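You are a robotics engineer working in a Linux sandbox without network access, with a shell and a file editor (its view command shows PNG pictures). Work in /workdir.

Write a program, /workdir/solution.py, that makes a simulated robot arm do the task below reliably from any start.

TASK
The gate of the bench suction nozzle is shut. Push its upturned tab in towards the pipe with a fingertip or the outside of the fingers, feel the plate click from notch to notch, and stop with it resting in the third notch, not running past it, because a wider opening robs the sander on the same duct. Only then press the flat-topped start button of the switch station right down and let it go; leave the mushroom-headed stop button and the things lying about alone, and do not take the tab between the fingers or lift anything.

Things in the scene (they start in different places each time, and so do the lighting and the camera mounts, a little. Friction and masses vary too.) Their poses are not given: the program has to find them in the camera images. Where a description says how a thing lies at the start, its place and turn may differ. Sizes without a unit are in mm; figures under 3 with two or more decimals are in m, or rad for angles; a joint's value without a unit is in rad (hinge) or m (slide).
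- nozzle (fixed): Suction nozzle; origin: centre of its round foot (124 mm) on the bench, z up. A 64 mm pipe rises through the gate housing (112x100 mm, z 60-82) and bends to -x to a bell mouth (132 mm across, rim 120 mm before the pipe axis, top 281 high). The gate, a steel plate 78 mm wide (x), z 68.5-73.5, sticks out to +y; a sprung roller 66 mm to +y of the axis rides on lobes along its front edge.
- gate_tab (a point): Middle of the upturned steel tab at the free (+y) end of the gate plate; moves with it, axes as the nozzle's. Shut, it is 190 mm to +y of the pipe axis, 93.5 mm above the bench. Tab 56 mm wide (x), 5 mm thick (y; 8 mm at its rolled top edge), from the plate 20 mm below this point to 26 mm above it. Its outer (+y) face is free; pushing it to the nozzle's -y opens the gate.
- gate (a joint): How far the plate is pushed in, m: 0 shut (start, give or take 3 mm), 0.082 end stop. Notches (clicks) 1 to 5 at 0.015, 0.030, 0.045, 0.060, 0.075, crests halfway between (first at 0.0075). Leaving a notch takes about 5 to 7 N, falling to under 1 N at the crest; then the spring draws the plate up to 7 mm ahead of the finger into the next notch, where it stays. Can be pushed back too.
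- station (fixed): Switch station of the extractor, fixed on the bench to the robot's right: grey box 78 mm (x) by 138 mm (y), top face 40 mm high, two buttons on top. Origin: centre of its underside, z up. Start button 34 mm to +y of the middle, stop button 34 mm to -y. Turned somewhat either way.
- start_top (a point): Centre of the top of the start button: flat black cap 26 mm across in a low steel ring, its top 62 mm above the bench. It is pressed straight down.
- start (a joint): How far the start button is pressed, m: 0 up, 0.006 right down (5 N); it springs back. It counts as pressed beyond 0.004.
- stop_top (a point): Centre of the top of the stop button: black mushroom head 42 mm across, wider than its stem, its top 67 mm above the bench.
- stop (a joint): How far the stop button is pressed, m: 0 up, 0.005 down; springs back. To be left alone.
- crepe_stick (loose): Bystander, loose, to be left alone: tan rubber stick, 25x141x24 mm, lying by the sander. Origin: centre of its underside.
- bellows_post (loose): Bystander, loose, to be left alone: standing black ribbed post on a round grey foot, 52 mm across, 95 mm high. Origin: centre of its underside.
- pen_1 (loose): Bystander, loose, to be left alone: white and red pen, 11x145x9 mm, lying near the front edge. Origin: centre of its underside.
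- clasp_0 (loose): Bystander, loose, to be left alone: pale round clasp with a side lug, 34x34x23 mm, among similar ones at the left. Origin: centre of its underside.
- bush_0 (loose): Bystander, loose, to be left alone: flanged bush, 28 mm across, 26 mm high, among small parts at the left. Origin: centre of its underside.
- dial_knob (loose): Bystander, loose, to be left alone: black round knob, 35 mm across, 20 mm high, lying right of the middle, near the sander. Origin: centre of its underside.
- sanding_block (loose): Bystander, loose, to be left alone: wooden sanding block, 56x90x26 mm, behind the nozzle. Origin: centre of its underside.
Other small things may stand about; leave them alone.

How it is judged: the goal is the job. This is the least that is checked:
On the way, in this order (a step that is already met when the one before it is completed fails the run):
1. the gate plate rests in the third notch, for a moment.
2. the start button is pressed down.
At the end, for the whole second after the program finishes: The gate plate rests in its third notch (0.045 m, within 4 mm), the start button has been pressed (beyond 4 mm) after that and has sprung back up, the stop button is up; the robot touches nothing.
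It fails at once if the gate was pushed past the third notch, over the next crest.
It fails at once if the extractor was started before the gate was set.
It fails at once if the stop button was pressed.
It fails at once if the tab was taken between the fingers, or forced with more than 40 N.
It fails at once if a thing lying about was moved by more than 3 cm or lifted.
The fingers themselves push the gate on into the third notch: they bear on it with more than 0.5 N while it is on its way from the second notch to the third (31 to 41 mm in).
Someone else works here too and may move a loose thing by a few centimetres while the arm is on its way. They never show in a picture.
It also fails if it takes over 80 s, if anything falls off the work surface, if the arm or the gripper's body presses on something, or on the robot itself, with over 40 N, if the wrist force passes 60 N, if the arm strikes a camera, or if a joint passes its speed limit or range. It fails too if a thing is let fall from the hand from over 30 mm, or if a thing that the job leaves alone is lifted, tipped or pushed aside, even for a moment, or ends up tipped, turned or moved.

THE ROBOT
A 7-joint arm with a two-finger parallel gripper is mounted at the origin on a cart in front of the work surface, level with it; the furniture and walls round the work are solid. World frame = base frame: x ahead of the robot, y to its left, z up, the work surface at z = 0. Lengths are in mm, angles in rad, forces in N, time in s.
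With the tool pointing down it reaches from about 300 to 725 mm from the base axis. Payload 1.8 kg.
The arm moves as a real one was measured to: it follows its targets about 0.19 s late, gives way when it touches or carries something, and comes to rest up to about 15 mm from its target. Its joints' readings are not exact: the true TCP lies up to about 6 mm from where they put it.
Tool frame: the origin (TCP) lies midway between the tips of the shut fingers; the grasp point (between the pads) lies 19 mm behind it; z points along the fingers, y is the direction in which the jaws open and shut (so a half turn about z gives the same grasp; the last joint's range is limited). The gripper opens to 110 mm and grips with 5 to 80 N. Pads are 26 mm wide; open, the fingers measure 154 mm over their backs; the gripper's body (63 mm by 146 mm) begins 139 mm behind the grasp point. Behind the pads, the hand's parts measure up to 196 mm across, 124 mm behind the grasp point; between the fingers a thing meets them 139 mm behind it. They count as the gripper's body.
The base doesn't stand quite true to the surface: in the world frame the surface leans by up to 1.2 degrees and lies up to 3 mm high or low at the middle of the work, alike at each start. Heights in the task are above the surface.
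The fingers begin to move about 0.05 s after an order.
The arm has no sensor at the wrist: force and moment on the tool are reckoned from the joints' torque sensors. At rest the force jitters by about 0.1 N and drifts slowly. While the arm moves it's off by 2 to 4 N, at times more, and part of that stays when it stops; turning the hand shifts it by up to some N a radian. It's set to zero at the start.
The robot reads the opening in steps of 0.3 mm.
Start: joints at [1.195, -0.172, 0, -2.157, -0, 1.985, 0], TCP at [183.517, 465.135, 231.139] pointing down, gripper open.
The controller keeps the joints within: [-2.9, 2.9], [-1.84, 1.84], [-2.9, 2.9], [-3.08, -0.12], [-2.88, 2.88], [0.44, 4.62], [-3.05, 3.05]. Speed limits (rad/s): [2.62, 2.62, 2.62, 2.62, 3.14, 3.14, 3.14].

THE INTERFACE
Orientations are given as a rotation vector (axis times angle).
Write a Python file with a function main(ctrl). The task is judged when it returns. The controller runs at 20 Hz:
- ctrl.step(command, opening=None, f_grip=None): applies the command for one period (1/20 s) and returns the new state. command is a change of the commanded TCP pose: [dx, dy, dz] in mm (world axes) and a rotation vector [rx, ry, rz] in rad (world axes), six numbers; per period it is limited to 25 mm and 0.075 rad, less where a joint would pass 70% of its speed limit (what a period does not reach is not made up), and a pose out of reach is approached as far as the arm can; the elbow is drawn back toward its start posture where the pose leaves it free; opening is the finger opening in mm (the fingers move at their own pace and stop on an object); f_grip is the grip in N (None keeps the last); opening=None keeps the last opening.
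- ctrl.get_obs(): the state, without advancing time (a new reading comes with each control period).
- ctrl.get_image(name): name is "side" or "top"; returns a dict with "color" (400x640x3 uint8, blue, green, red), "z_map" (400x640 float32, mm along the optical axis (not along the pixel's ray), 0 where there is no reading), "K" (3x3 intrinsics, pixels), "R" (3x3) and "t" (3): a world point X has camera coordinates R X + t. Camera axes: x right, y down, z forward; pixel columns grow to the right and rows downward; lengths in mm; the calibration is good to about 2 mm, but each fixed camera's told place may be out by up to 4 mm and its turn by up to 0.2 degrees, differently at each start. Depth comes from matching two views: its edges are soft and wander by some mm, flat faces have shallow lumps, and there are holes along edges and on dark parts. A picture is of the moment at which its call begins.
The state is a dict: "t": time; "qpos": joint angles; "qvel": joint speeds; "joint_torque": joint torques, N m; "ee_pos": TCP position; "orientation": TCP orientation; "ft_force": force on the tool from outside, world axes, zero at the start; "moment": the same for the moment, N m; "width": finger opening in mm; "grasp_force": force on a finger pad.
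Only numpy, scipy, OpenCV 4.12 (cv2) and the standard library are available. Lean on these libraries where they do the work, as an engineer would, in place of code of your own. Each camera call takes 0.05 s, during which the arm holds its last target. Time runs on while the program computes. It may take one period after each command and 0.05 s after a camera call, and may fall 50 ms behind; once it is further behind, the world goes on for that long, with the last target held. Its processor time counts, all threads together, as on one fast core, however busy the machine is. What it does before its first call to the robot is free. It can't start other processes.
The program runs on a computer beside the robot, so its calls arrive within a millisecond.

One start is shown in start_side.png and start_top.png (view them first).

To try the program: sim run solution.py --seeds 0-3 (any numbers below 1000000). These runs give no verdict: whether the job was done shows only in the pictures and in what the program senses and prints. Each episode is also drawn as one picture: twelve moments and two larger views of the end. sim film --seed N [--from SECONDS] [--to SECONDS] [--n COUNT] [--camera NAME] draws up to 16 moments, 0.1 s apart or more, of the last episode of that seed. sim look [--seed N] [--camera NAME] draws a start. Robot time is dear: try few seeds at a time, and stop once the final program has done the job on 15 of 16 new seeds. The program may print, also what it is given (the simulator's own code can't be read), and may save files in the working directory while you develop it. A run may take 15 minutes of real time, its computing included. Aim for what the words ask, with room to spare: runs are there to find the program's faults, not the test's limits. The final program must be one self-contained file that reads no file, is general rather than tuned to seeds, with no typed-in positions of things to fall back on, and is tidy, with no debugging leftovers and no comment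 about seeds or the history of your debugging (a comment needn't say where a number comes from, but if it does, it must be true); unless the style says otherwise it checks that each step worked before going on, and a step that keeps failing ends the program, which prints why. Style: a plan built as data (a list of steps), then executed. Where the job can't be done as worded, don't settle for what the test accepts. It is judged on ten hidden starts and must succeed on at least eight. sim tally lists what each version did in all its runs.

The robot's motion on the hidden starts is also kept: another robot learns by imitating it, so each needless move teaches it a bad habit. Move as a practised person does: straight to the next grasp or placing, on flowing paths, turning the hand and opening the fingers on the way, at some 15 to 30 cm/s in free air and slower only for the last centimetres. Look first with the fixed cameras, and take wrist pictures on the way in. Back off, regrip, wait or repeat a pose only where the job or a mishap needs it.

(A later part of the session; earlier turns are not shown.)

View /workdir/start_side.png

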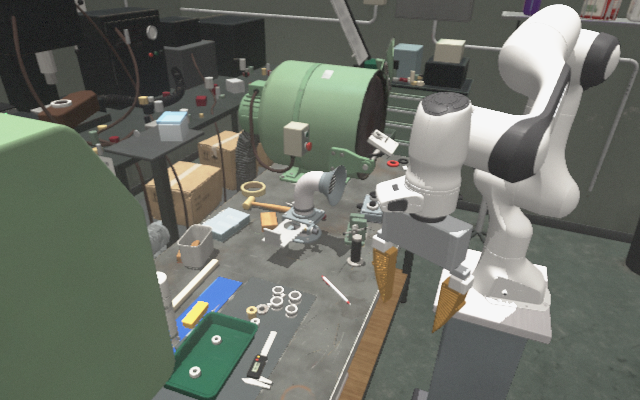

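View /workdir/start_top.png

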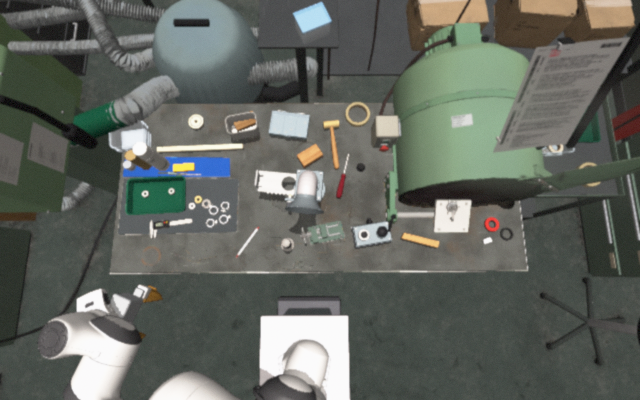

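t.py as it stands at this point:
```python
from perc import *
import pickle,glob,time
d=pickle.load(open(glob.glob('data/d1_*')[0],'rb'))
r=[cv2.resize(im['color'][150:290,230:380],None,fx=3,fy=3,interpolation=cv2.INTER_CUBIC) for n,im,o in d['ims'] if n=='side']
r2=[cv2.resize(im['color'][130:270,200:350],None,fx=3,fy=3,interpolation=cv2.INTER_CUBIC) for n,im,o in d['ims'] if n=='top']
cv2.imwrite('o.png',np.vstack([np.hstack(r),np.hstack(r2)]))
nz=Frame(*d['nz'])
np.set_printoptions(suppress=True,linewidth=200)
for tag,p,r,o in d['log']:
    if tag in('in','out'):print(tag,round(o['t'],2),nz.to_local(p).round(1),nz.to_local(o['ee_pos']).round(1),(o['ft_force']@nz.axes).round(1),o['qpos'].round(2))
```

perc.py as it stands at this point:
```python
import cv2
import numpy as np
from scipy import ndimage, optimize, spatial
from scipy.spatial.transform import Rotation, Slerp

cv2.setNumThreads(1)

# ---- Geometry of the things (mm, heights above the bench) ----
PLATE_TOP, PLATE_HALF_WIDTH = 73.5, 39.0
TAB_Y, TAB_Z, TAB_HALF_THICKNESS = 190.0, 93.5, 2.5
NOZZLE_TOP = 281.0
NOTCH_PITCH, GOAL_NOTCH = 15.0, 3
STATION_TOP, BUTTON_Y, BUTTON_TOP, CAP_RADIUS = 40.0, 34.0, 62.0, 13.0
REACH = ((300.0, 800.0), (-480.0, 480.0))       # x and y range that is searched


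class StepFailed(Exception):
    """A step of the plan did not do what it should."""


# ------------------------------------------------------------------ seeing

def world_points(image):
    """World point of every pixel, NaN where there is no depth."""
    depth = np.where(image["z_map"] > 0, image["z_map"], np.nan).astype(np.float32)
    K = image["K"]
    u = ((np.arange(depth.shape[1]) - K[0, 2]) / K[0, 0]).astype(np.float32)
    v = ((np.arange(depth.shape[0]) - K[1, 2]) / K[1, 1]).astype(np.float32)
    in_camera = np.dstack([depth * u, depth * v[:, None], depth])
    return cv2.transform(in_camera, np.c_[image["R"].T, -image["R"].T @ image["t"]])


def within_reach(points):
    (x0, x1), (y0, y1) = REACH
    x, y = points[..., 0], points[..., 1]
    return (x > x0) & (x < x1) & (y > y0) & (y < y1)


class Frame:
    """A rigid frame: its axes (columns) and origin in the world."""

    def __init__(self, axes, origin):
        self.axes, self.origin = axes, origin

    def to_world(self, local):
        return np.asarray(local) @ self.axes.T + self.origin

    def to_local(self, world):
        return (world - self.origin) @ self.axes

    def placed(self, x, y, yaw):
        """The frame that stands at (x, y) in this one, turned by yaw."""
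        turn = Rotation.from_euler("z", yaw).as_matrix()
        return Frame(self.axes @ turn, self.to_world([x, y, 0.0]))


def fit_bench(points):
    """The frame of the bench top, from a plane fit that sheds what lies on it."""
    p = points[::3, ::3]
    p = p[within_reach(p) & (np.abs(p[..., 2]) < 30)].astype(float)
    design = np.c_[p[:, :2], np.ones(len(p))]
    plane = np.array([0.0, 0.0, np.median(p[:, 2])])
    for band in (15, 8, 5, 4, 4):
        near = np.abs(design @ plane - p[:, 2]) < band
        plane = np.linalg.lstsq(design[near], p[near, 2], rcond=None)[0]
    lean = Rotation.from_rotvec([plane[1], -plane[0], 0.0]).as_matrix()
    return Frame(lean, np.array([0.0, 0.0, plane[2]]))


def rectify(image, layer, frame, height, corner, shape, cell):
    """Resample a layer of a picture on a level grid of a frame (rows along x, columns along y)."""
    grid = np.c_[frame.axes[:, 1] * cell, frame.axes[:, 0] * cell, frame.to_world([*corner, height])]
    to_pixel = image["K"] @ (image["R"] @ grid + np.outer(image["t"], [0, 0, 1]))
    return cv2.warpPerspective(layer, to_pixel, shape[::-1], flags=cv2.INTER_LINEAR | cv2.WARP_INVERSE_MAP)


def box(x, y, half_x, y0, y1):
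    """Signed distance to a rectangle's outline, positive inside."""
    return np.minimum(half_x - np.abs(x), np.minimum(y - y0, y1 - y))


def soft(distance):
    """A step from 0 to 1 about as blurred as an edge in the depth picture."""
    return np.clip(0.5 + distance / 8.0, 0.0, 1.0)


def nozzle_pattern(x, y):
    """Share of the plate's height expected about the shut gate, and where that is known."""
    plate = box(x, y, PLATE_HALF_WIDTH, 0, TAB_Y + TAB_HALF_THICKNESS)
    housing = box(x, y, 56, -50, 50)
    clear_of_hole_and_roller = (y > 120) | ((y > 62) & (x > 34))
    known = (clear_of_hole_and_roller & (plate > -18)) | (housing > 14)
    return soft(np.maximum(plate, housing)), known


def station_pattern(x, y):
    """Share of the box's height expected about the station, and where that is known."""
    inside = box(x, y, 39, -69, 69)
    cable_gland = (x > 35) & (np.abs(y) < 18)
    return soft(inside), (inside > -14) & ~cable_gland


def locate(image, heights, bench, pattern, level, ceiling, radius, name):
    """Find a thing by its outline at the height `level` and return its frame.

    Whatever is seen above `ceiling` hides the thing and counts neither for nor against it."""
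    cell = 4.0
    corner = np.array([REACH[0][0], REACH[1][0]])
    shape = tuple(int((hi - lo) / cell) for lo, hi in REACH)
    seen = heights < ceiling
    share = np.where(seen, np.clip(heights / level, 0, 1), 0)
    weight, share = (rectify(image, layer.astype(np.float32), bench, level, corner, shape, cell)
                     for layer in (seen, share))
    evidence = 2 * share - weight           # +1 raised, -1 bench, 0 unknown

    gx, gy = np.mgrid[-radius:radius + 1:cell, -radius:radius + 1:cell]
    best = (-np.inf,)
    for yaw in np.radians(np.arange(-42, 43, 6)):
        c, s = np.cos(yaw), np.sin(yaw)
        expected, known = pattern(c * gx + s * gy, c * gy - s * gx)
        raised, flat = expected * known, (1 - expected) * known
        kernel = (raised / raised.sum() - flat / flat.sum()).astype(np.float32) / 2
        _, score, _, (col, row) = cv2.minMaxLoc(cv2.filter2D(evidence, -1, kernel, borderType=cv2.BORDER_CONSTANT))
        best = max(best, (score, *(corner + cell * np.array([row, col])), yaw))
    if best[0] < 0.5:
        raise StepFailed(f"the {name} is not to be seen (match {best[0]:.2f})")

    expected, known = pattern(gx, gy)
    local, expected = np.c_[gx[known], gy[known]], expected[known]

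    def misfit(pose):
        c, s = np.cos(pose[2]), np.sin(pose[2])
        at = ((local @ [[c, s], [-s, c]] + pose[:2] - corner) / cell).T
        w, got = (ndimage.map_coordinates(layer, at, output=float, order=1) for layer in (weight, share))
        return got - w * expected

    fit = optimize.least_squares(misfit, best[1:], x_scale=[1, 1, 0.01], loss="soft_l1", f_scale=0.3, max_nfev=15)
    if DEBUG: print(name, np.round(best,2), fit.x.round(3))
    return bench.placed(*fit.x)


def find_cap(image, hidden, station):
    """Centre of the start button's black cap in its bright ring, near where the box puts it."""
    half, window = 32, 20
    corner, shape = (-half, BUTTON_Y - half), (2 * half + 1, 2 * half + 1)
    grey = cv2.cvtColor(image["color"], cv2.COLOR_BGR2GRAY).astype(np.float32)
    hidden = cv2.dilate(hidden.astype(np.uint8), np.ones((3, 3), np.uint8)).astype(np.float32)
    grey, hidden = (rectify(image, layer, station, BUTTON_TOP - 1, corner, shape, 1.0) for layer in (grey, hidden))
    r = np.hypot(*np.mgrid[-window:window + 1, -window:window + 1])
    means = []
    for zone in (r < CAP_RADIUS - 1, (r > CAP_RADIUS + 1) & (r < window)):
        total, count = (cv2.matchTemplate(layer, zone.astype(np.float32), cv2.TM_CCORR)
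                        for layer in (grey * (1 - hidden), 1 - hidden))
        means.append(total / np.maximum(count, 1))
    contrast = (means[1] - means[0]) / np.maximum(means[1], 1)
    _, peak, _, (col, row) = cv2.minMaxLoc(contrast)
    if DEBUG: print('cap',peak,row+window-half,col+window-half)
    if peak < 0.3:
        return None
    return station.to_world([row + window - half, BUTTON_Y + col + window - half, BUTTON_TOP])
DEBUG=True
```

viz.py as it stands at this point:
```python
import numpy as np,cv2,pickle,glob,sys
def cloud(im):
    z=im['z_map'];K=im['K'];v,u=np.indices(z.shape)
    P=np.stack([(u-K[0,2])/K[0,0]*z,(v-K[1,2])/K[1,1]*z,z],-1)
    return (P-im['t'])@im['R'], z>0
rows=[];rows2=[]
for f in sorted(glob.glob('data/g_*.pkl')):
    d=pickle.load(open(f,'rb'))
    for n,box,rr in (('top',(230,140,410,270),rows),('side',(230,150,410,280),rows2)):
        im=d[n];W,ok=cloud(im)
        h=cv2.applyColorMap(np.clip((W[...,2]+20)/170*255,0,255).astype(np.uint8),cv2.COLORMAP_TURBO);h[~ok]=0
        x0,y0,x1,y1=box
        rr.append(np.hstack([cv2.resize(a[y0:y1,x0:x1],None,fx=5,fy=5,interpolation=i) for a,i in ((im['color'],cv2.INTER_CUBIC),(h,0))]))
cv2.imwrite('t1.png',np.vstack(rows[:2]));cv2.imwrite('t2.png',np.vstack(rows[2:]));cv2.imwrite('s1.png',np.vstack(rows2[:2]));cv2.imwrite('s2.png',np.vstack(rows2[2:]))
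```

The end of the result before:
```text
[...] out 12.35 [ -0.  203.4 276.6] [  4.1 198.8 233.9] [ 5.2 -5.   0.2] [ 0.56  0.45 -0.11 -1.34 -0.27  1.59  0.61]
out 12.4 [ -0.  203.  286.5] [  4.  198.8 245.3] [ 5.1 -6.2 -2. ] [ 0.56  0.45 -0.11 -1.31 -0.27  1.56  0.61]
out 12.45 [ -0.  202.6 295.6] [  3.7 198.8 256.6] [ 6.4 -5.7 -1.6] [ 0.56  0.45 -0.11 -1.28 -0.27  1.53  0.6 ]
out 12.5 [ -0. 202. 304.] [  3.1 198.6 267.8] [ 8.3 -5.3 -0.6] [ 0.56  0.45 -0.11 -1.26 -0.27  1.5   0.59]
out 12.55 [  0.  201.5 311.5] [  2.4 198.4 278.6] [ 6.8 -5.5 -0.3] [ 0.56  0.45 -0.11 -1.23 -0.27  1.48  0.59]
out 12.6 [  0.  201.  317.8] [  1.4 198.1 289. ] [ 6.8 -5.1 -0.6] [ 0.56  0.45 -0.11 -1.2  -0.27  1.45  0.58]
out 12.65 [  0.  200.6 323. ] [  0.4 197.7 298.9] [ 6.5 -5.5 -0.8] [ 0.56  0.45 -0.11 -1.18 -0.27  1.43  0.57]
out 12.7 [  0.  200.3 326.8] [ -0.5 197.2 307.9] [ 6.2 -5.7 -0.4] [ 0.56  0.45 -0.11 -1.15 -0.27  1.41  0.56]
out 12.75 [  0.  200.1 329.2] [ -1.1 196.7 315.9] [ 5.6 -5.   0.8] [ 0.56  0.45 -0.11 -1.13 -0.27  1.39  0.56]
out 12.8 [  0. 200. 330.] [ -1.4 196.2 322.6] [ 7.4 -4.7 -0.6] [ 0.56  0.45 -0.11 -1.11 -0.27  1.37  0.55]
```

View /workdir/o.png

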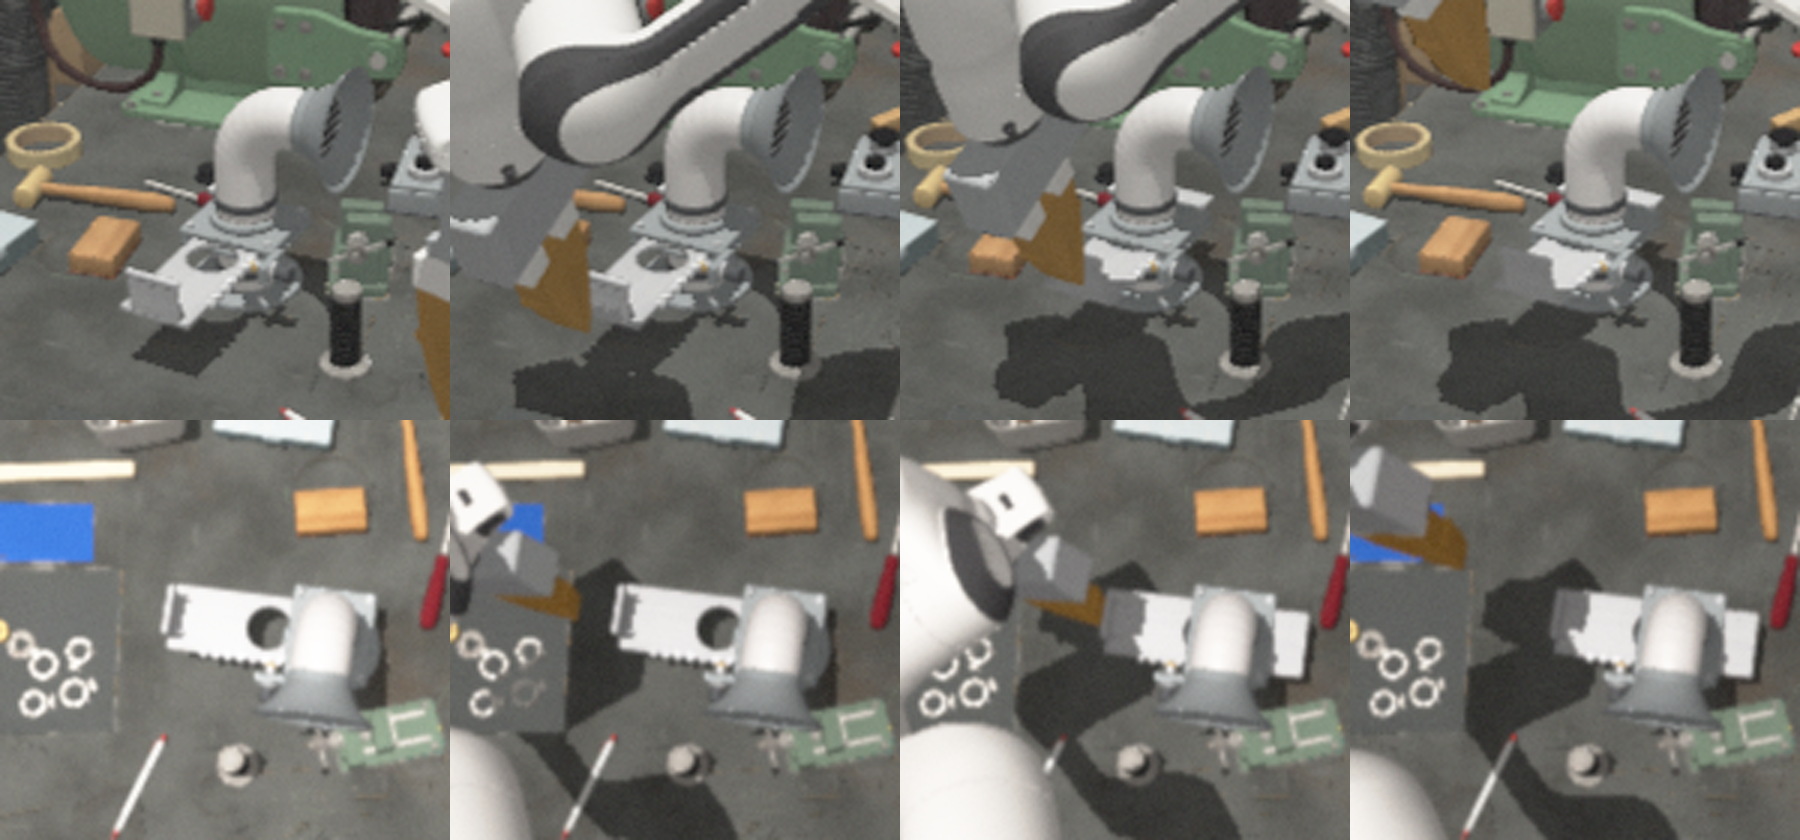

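```bash
cd /workdir; python3 - <<'E'
s=open('perc.py').read()
s=s[s.index('# ------------------------------------------------------------------ seeing'):s.index('DEBUG=True')]
s=s.replace("    if DEBUG: print(name, np.round(best,2), fit.x.round(3))\n","").replace("    if DEBUG: print('cap',peak,row+window-half,col+window-half)\n","")
s=s.replace('''    clear_of_hole_and_roller = (y > 120) | ((y > 62) & (x > 34))
    known = (clear_of_hole_and_roller & (plate > -18)) | (housing > 14)
    return soft(np.maximum(plate, housing)), known
''','''    hole = np.hypot(x, y - HOLE_Y) - HOLE_RADIUS
    clear_of_lobes = (y > 150) | ((y > 64) & (x > -32))
    known = (clear_of_lobes & (plate > -18)) | ((housing > -14) & (y < -30) & (np.abs(x) < 40)) | (housing > 14)
    return soft(np.maximum(np.minimum(plate, hole), housing)), known
''')
head='''"""Set the suction nozzle's gate to its third notch, then start the extractor.

The top camera finds the nozzle and the switch station. The shut hand leans back so that
the back of one finger lies flat on the tab, and pushes it in click by click. It then
swings over the nozzle and presses the start button. Lengths in mm, forces in N.
"""
import cv2
import numpy as np
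from scipy import interpolate, ndimage, optimize, spatial
from scipy.spatial.transform import Rotation, Slerp

cv2.setNumThreads(1)

# The things; heights are above the bench.
PLATE_TOP, PLATE_HALF_WIDTH = 73.5, 39.0
HOLE_Y, HOLE_RADIUS = 75.0, 28.0                # the hole in the shut plate
TAIL_Y = -45.0                                  # the shut plate's far end
TAB_Y, TAB_Z, TAB_HALF_THICKNESS = 190.0, 93.5, 2.5
NOZZLE_TOP = 281.0
NOTCH_PITCH, GOAL_NOTCH = 15.0, 3
STATION_TOP, BUTTON_Y, BUTTON_TOP, BUTTON_TRAVEL, CAP_RADIUS = 40.0, 34.0, 62.0, 6.0, 13.0
REACH = ((300.0, 800.0), (-480.0, 480.0))       # the x and y range that is searched

# The robot.
PERIOD = 0.05
TRAVEL_SPEED, CREEP_SPEED, ACCELERATION, TURN_SPEED = 280.0, 30.0, 500.0, 1.1
GRIP = 40.0
FINGER_SLOPE = np.radians(22)                   # of a finger's back to the tool axis
FINGERTIP_THICKNESS = 4.0
POINTING_DOWN = Rotation.from_euler("x", np.pi)
HAND_SPHERES = np.array(                        # x, y, z in the tool frame, and radius
    [(0, 0, -8, 9)]
    + [(0, side * y, z, r) for side in (-1, 1) for y, z, r in ((8, -40, 14), (24, -80, 18), (28, -125, 22))]
    + [(0, y, z, 35) for y in (-50, -17, 17, 50) for z in (-180, -210)]
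    + [(0, 0, z, 48) for z in (-260, -310, -360)]
    + [(50, 50, -262, 32)], float)


class StepFailed(Exception):
    """A step of the plan did not do what it should."""


'''
tail='''
def find_obstacles(points, heights):
    """Search tree of the points of tall things, without stray depth readings."""
    tall = points[within_reach(points) & (heights > 125)]
    neighbour = spatial.cKDTree(tall).query(tall, k=[5])[0][:, 0]
    tall = tall[neighbour < 12]
    cells = np.round(tall / 8).astype(int) @ [1 << 20, 1 << 10, 1]
    return spatial.cKDTree(tall[np.unique(cells, return_index=True)[1]])


def see_gate_travel(image, nozzle):
    """How far the gate is in, from the length of plate that sticks out behind the housing."""
    heights = nozzle.to_local(world_points(image))[..., 2]
    seen = heights < PLATE_TOP + 25
    share = np.where(seen, np.clip(heights / PLATE_TOP, 0, 1), 0)
    near, length = -58, 80
    weight, share = (rectify(image, layer.astype(np.float32), nozzle, PLATE_TOP, (-20, near - length), (46, length), 1.0)
                     .mean(axis=0)[::-1] for layer in (seen, share))
    evidence = np.r_[0, np.cumsum(2 * share - weight)]
    plateau = np.flatnonzero(evidence > evidence.max() - 0.5)
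    if np.ptp(plateau) > 10:
        return None                             # the plate's end is hidden
    return TAIL_Y - near + plateau.mean()


# ------------------------------------------------------------------ moving

class Path:
    """A flowing curve through free air; the hand turns over the share `turning` of its length."""

    def __init__(self, control_points, start, end, turning=(0.0, 0.9)):
        knots = np.r_[0, 0, 0, np.linspace(0, 1, len(control_points) - 2), 1, 1, 1]
        self.points = interpolate.BSpline(knots, np.array(control_points), 3)(np.linspace(0, 1, 200))
        self.arc = np.r_[0, np.cumsum(np.linalg.norm(np.diff(self.points, axis=0), axis=1))]
        self.length = self.arc[-1]
        self.slerp = Slerp([0, 1], Rotation.concatenate([start, end]))
        self.turning = np.array(turning) * self.length
        steepest_turn = 1.5 * (end * start.inv()).magnitude() / np.ptp(self.turning)
        self.top_speed = min(TRAVEL_SPEED, TURN_SPEED / max(steepest_turn, 1e-6))

    def at(self, arc):
        position = np.stack([np.interp(arc, self.arc, axis) for axis in self.points.T], axis=-1)
        u = np.interp(arc, self.turning, [0, 1])
        return position, self.slerp(u * u * (3 - 2 * u))

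    def clearance(self, obstacles, first_share):
        """Least gap between the hand and the obstacles from a share of the way on."""
        position, turn = self.at(np.linspace(first_share, 1, 16) * self.length)
        centres = position[:, None] + HAND_SPHERES[:, :3] @ turn.as_matrix().transpose(0, 2, 1)
        return np.min(obstacles.query(centres, distance_upper_bound=100)[0] - HAND_SPHERES[:, 3])


class Arm:
    """Keeps the commanded pose, and the latest readings."""

    def __init__(self, ctrl):
        self.ctrl = ctrl
        self.state = ctrl.get_obs()
        self.target = self.position.copy()
        self.turn = Rotation.from_rotvec(self.state["orientation"])
        self.velocity = np.zeros(3)

    @property
    def position(self):
        return np.asarray(self.state["ee_pos"], float)

    @property
    def force(self):
        return np.asarray(self.state["ft_force"], float)

    def command(self, target, turn=None):
        """One control period towards a pose, with the fingers shut."""
        turn = self.turn if turn is None else turn
        move = target - self.target
        move *= min(1.0, 24.0 / max(np.linalg.norm(move), 1e-9))
        before, then = self.position, self.state["t"]
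        self.state = self.ctrl.step(np.r_[move, (turn * self.turn.inv()).as_rotvec()], opening=0.0, f_grip=GRIP)
        self.target, self.turn = self.target + move, turn
        self.velocity = (self.position - before) / max(self.state["t"] - then, PERIOD)

    def follow(self, path, end_speed):
        """Run along a path, easing in and slowing to `end_speed`; gives up if the hand runs into something."""
        arc = speed = 0.0
        forces = []
        while arc < path.length:
            braking = np.sqrt(end_speed ** 2 + 1.4 * ACCELERATION * max(path.length - arc - speed * PERIOD, 0))
            speed = max(min(speed + ACCELERATION * PERIOD, path.top_speed, braking), 10.0)
            arc = min(arc + speed * PERIOD, path.length)
            self.command(*path.at(arc))
            forces.append(self.force)
            if np.linalg.norm(self.force - np.median(forces[-20:], axis=0)) > 18:
                self.command(self.position)
                raise StepFailed("the hand ran into something on its way")


class Stroke:
    """A straight push along a line. The arm is soft, so the command's lead over the
    fingertip sets the force; sideways error is trimmed away until the fingertip touches."""

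    def __init__(self, arm, origin, direction):
        self.arm, self.origin, self.direction = arm, origin, direction
        self.ordered = (arm.target - origin) @ direction
        self.trim = arm.target - origin - self.ordered * direction
        self.free_forces = [-arm.force @ direction]

    @property
    def reached(self):
        return (self.arm.position - self.origin) @ self.direction

    @property
    def lead(self):
        return self.ordered - self.reached

    @property
    def speed(self):
        return self.arm.velocity @ self.direction

    @property
    def load(self):
        """Force against the stroke, over what was read in free air just before."""
        return -self.arm.force @ self.direction - np.median(self.free_forces[-10:])

    @property
    def off_line(self):
        return self.arm.position - self.origin - self.reached * self.direction

    def order(self, distance):
        self.ordered = distance
        self.arm.command(self.origin + self.trim + distance * self.direction)

    def advance(self, speed):
        self.order(self.ordered + speed * PERIOD)

    def creep(self):
        """One period of the slow approach."""
        self.trim = np.clip(self.trim - 0.12 * self.off_line, -15, 15)
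        self.advance(CREEP_SPEED)
        if self.speed > 0.6 * CREEP_SPEED:
            self.free_forces.append(-self.arm.force @ self.direction)


# ------------------------------------------------------------------ the steps

class Job:
    """The steps of the job and what they have found out so far."""

    def __init__(self, ctrl):
        self.ctrl = ctrl
        self.arm = Arm(ctrl)
        self.offset = np.zeros(3)               # where the arm feels a point, less where the camera sees it

    def look(self):
        image = self.ctrl.get_image("top")
        points = world_points(image)
        bench = fit_bench(points)
        heights = bench.to_local(points)[..., 2]
        self.nozzle = locate(image, heights, bench, nozzle_pattern, PLATE_TOP, 400, 220, "nozzle")
        station = locate(image, heights, bench, station_pattern, STATION_TOP, 85, 100, "switch station")
        self.button = find_cap(image, heights > 90, station)
        if self.button is None:
            raise StepFailed("the start button is not to be seen on the station")
        self.up = bench.axes[:, 2]
        self.obstacles = find_obstacles(points, heights)
        self.push_turn = (Rotation.from_matrix(self.nozzle.axes) * Rotation.from_euler("x", -FINGER_SLOPE)
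                          * POINTING_DOWN)
        self.touch_y = TAB_Y + TAB_HALF_THICKNESS + FINGERTIP_THICKNESS
        self.press_turn = self.choose_press_turn()

    def path_to_button(self, start, press_turn):
        """Back off the tab, over the nozzle and down to just above the start button."""
        x, y, z = self.nozzle.to_local(start)
        above = self.button + self.offset
        lean = press_turn.apply([0, 0, -1])
        crest = NOZZLE_TOP + 70
        points = [start, self.nozzle.to_world([x, y + 25, z + 5]), self.nozzle.to_world([x, y + 25, z + 70]),
                  self.nozzle.to_world([x, y - 10, crest]), above + lean * (crest - BUTTON_TOP) / (lean @ self.up),
                  above + 40 * self.up + 90 * lean, above + 55 * self.up, above + 25 * self.up]
        return Path(points, self.push_turn, press_turn, turning=(0.15, 0.75))

    def choose_press_turn(self):
        """The most upright hand that keeps well clear of the nozzle and the sander."""
        start = self.nozzle.to_world([0, self.touch_y - GOAL_NOTCH * NOTCH_PITCH, TAB_Z])
        options = []
        for yaw in (-60, -75, -90):
            for lean_left, lean_back in ((0, 0), (8, 0), (16, 0), (8, 10), (16, 10), (24, 10), (0, 12), (16, 20)):
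                turn = Rotation.from_euler("zxy", [yaw, -lean_left, -lean_back], degrees=True) * POINTING_DOWN
                gap = self.path_to_button(start, turn).clearance(self.obstacles, 0.35)
                options.append((min(gap, 35) - 0.3 * np.hypot(lean_left, lean_back) + 0.03 * yaw, gap, turn))
        _, gap, turn = max(options, key=lambda option: option[0])
        if gap < 8:
            raise StepFailed("there is no room for the hand over the start button")
        print(f"press turn {(turn*POINTING_DOWN.inv()).as_euler('zxy',degrees=True).round()} gap {gap:.0f}")
        return turn

    def go_to_tab(self):
        y = self.touch_y + 25
        ahead = self.nozzle.to_world([0, y + 70, TAB_Z + 45])
        points = [self.arm.target, (self.arm.target + ahead) / 2 + 15 * self.up, ahead,
                  self.nozzle.to_world([0, y + 30, TAB_Z]), self.nozzle.to_world([0, y, TAB_Z])]
        self.arm.follow(Path(points, self.arm.turn, self.push_turn), CREEP_SPEED)

    def touch_tab(self):
        """Creep on until the shut gate stops the finger."""
        self.push = push = Stroke(self.arm, self.nozzle.to_world([0, self.touch_y, TAB_Z]), -self.nozzle.axes[:, 1])
        while not (push.speed < 6 and push.lead > 9 and push.load > 1.5 and push.reached > -20):
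            if push.ordered > 40:
                raise StepFailed("the finger did not meet the tab")
            push.creep()
        self.seats = [push.reached]             # where the finger stands with the plate in each notch

    def click_on(self):
        """Load the tab until the plate leaves its notch, then ease off so as to land softly in the next."""
        push, seat = self.push, self.seats[-1]
        last = len(self.seats) == GOAL_NOTCH
        while push.reached < seat + 2.5:
            if push.load > 18 or push.lead > 55:
                raise StepFailed("the gate does not give")
            push.advance(50 if push.lead < 14 else 22)
        push.order(seat + NOTCH_PITCH + (1 if last else 3))
        for _ in range(60):
            if push.reached > seat + NOTCH_PITCH - 3.5:
                break
            push.advance(20 if push.speed < 15 else 0)
        else:
            raise StepFailed("the plate did not go over the crest")
        self.seats.append(seat + NOTCH_PITCH)

    def check_gate(self):
        self.push.order(self.push.reached)
        travel = see_gate_travel(self.ctrl.get_image("top"), self.nozzle)
        print("seats", np.round(self.seats, 1), "seen", travel)
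        if travel is not None and abs(travel - GOAL_NOTCH * NOTCH_PITCH) > NOTCH_PITCH / 2:
            raise StepFailed(f"the gate is seen {travel:.0f} mm in, which is not the third notch")

    def go_to_button(self):
        self.arm.follow(self.path_to_button(self.arm.target, self.press_turn), CREEP_SPEED)

    def press_button(self):
        self.press = press = Stroke(self.arm, self.button + self.offset, -self.up)
        while not (press.speed < 15 and press.lead > 9 and press.load > 1.5 and press.reached > -15):
            if press.ordered > 40:
                raise StepFailed("the finger did not meet the button")
            press.creep()
        touched = press.reached
        while press.load < 10:
            if press.lead > 60:
                raise StepFailed("the button was not felt")
            press.advance(50)
        print("press", touched, press.reached, press.off_line.round(1))

    def let_go(self):
        self.press.order(self.press.reached)
        start, lean = self.arm.target, self.arm.turn.apply([0, 0, -1])
        points = [start, start + 20 * self.up, start + 30 * self.up + 10 * lean, start + 30 * self.up + 30 * lean]
        self.arm.follow(Path(points, self.arm.turn, self.arm.turn), 0.0)
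        for _ in range(4):
            self.arm.command(self.arm.target)


PLAN = [
    ("find the nozzle and the start button", Job.look),
    ("go to the tab", Job.go_to_tab),
    ("touch the tab", Job.touch_tab),
    ("click into notch 1", Job.click_on),
    ("click into notch 2", Job.click_on),
    ("click into notch 3", Job.click_on),
    ("check the gate", Job.check_gate),
    ("go to the start button", Job.go_to_button),
    ("press the start button", Job.press_button),
    ("let it go", Job.let_go),
]


def main(ctrl):
    job = Job(ctrl)
    for name, step in PLAN:
        try:
            step(job)
        except StepFailed as reason:
            print(f"Stopped at '{name}': {reason}.")
            return
    print("The gate rests in its third notch and the extractor is started.")
'''
open('solution.py','w').write(head+s+tail)
E
cat > devtail.py <<'E'

import pickle
_main=main
class Rec:
    def __init__(s,c): s.c=c;s.log=[];s.ims=[];s.tag='';s.job=None
    def get_obs(s): return s.c.get_obs()
    def get_image(s,n):
        im=s.c.get_image(n);s.ims.append((s.tag,n,im,s.c.get_obs()));return im
    def step(s,cmd,**k):
        o=s.c.step(cmd,**k);s.log.append((s.tag,s.job.arm.target+cmd[:3],o));return o
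def main(ctrl):
    r=Rec(ctrl)
    def wrap(name,f):
        def g(job,*a):
            r.tag=name;r.job=job;f(job,*a)
            if SHOTS and name in('touch the tab','press the start button'): r.get_image('side');r.get_image('top')
        return g
    PLAN[:]=[(p[0],wrap(p[0],p[1]),*p[2:]) for p in PLAN]
    try:_main(r)
    finally:
        r.tag='end';r.get_image('top');r.get_image('side')
        im=r.ims[0][2];key="%.3f"%(-im['R'].T@im['t'])[0];j=r.job;print('key',key)
        pickle.dump(dict(log=r.log,ims=r.ims,nz=(j.nozzle.axes,j.nozzle.origin),button=j.button,offset=j.offset,seats=getattr(j,'seats',None)),open('/workdir/data/r_%s.pkl'%key,'wb'))
E
cat > t.py <<'E'
from solution import *
import pickle,glob,time
class C:
    def __init__(s,im,o):s.im=im;s.o=o
    def get_obs(s):return s.o
    def get_image(s,n):return s.im
for f in sorted(glob.glob('data/g_*.pkl')):
    d=pickle.load(open(f,'rb'))
    for n in('top','top2'):
        j=Job(C(d[n],d['obs']));t=time.process_time();j.look();print(j.nozzle.origin.round(1),np.degrees(np.arctan2(j.nozzle.axes[1,0],j.nozzle.axes[0,0])).round(1),j.nozzle.to_world([0,190,93]).round(1),j.button.round(1),time.process_time()-t)
d=pickle.load(open(glob.glob('data/d1_*')[0],'rb'))
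j=Job(C(d['ims'][0][1],d['ims'][0][2]));j.look();print(j.nozzle.origin.round(1),np.degrees(np.arctan2(j.nozzle.axes[1,0],j.nozzle.axes[0,0])).round(1))
for n,im,o in d['ims']:
    if n=='top':print(see_gate_travel(im,j.nozzle))
E
OMP_NUM_THREADS=1 OPENBLAS_NUM_THREADS=1 python3 t.py
```

```text
press turn [-90.   0.   0.] gap 34
[598.2  -9.6   9.1] -8.7 [627.  176.8 104.7] [ 506.2 -229.2   68. ] 0.978216285
press turn [-90.   0.   0.] gap 36
[599.9  -9.8   9.4] -8.2 [626.9 176.9 105.1] [ 505.9 -228.9   68.3] 0.9203312019999998
press turn [-75.  -8.   0.] gap 38
[568.  -10.9   2.6] -8.3 [595.5 175.9  98.1] [ 425.4 -246.1   61.7] 0.9472251559999996
press turn [-60.  -8.   0.] gap 36
[569.6 -11.1   2.6] -7.8 [595.4 176.   97.9] [ 425.1 -246.8   62. ] 0.7682281550000001
press turn [-60.   0.   0.] gap 44
[584.8 -22.    5.1] -10.3 [619.1 163.5 100.7] [ 444.1 -198.8   64.9] 1.0014951600000002
press turn [-60.   0.   0.] gap 41
[582.6 -21.4   5.2] -11.1 [619.4 163.6 101. ] [ 444.8 -198.3   64.9] 0.9721016740000001
press turn [-60. -24. -10.] gap 37
[623.2  -1.5   2.9] 7.4 [598.9 185.8  98. ] [ 450.  -275.4   62.1] 0.988493031
press turn [-60. -16. -20.] gap 35
[623.1  -2.1   2.6] 7.4 [599.1 185.4  97.6] [ 449.5 -275.4   62.4] 0.9358850710000013
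press turn [-60.  -8.   0.] gap 37
[570.6 -10.9   2.8] -7.0
13.0
13.0
45.5
44.5
```

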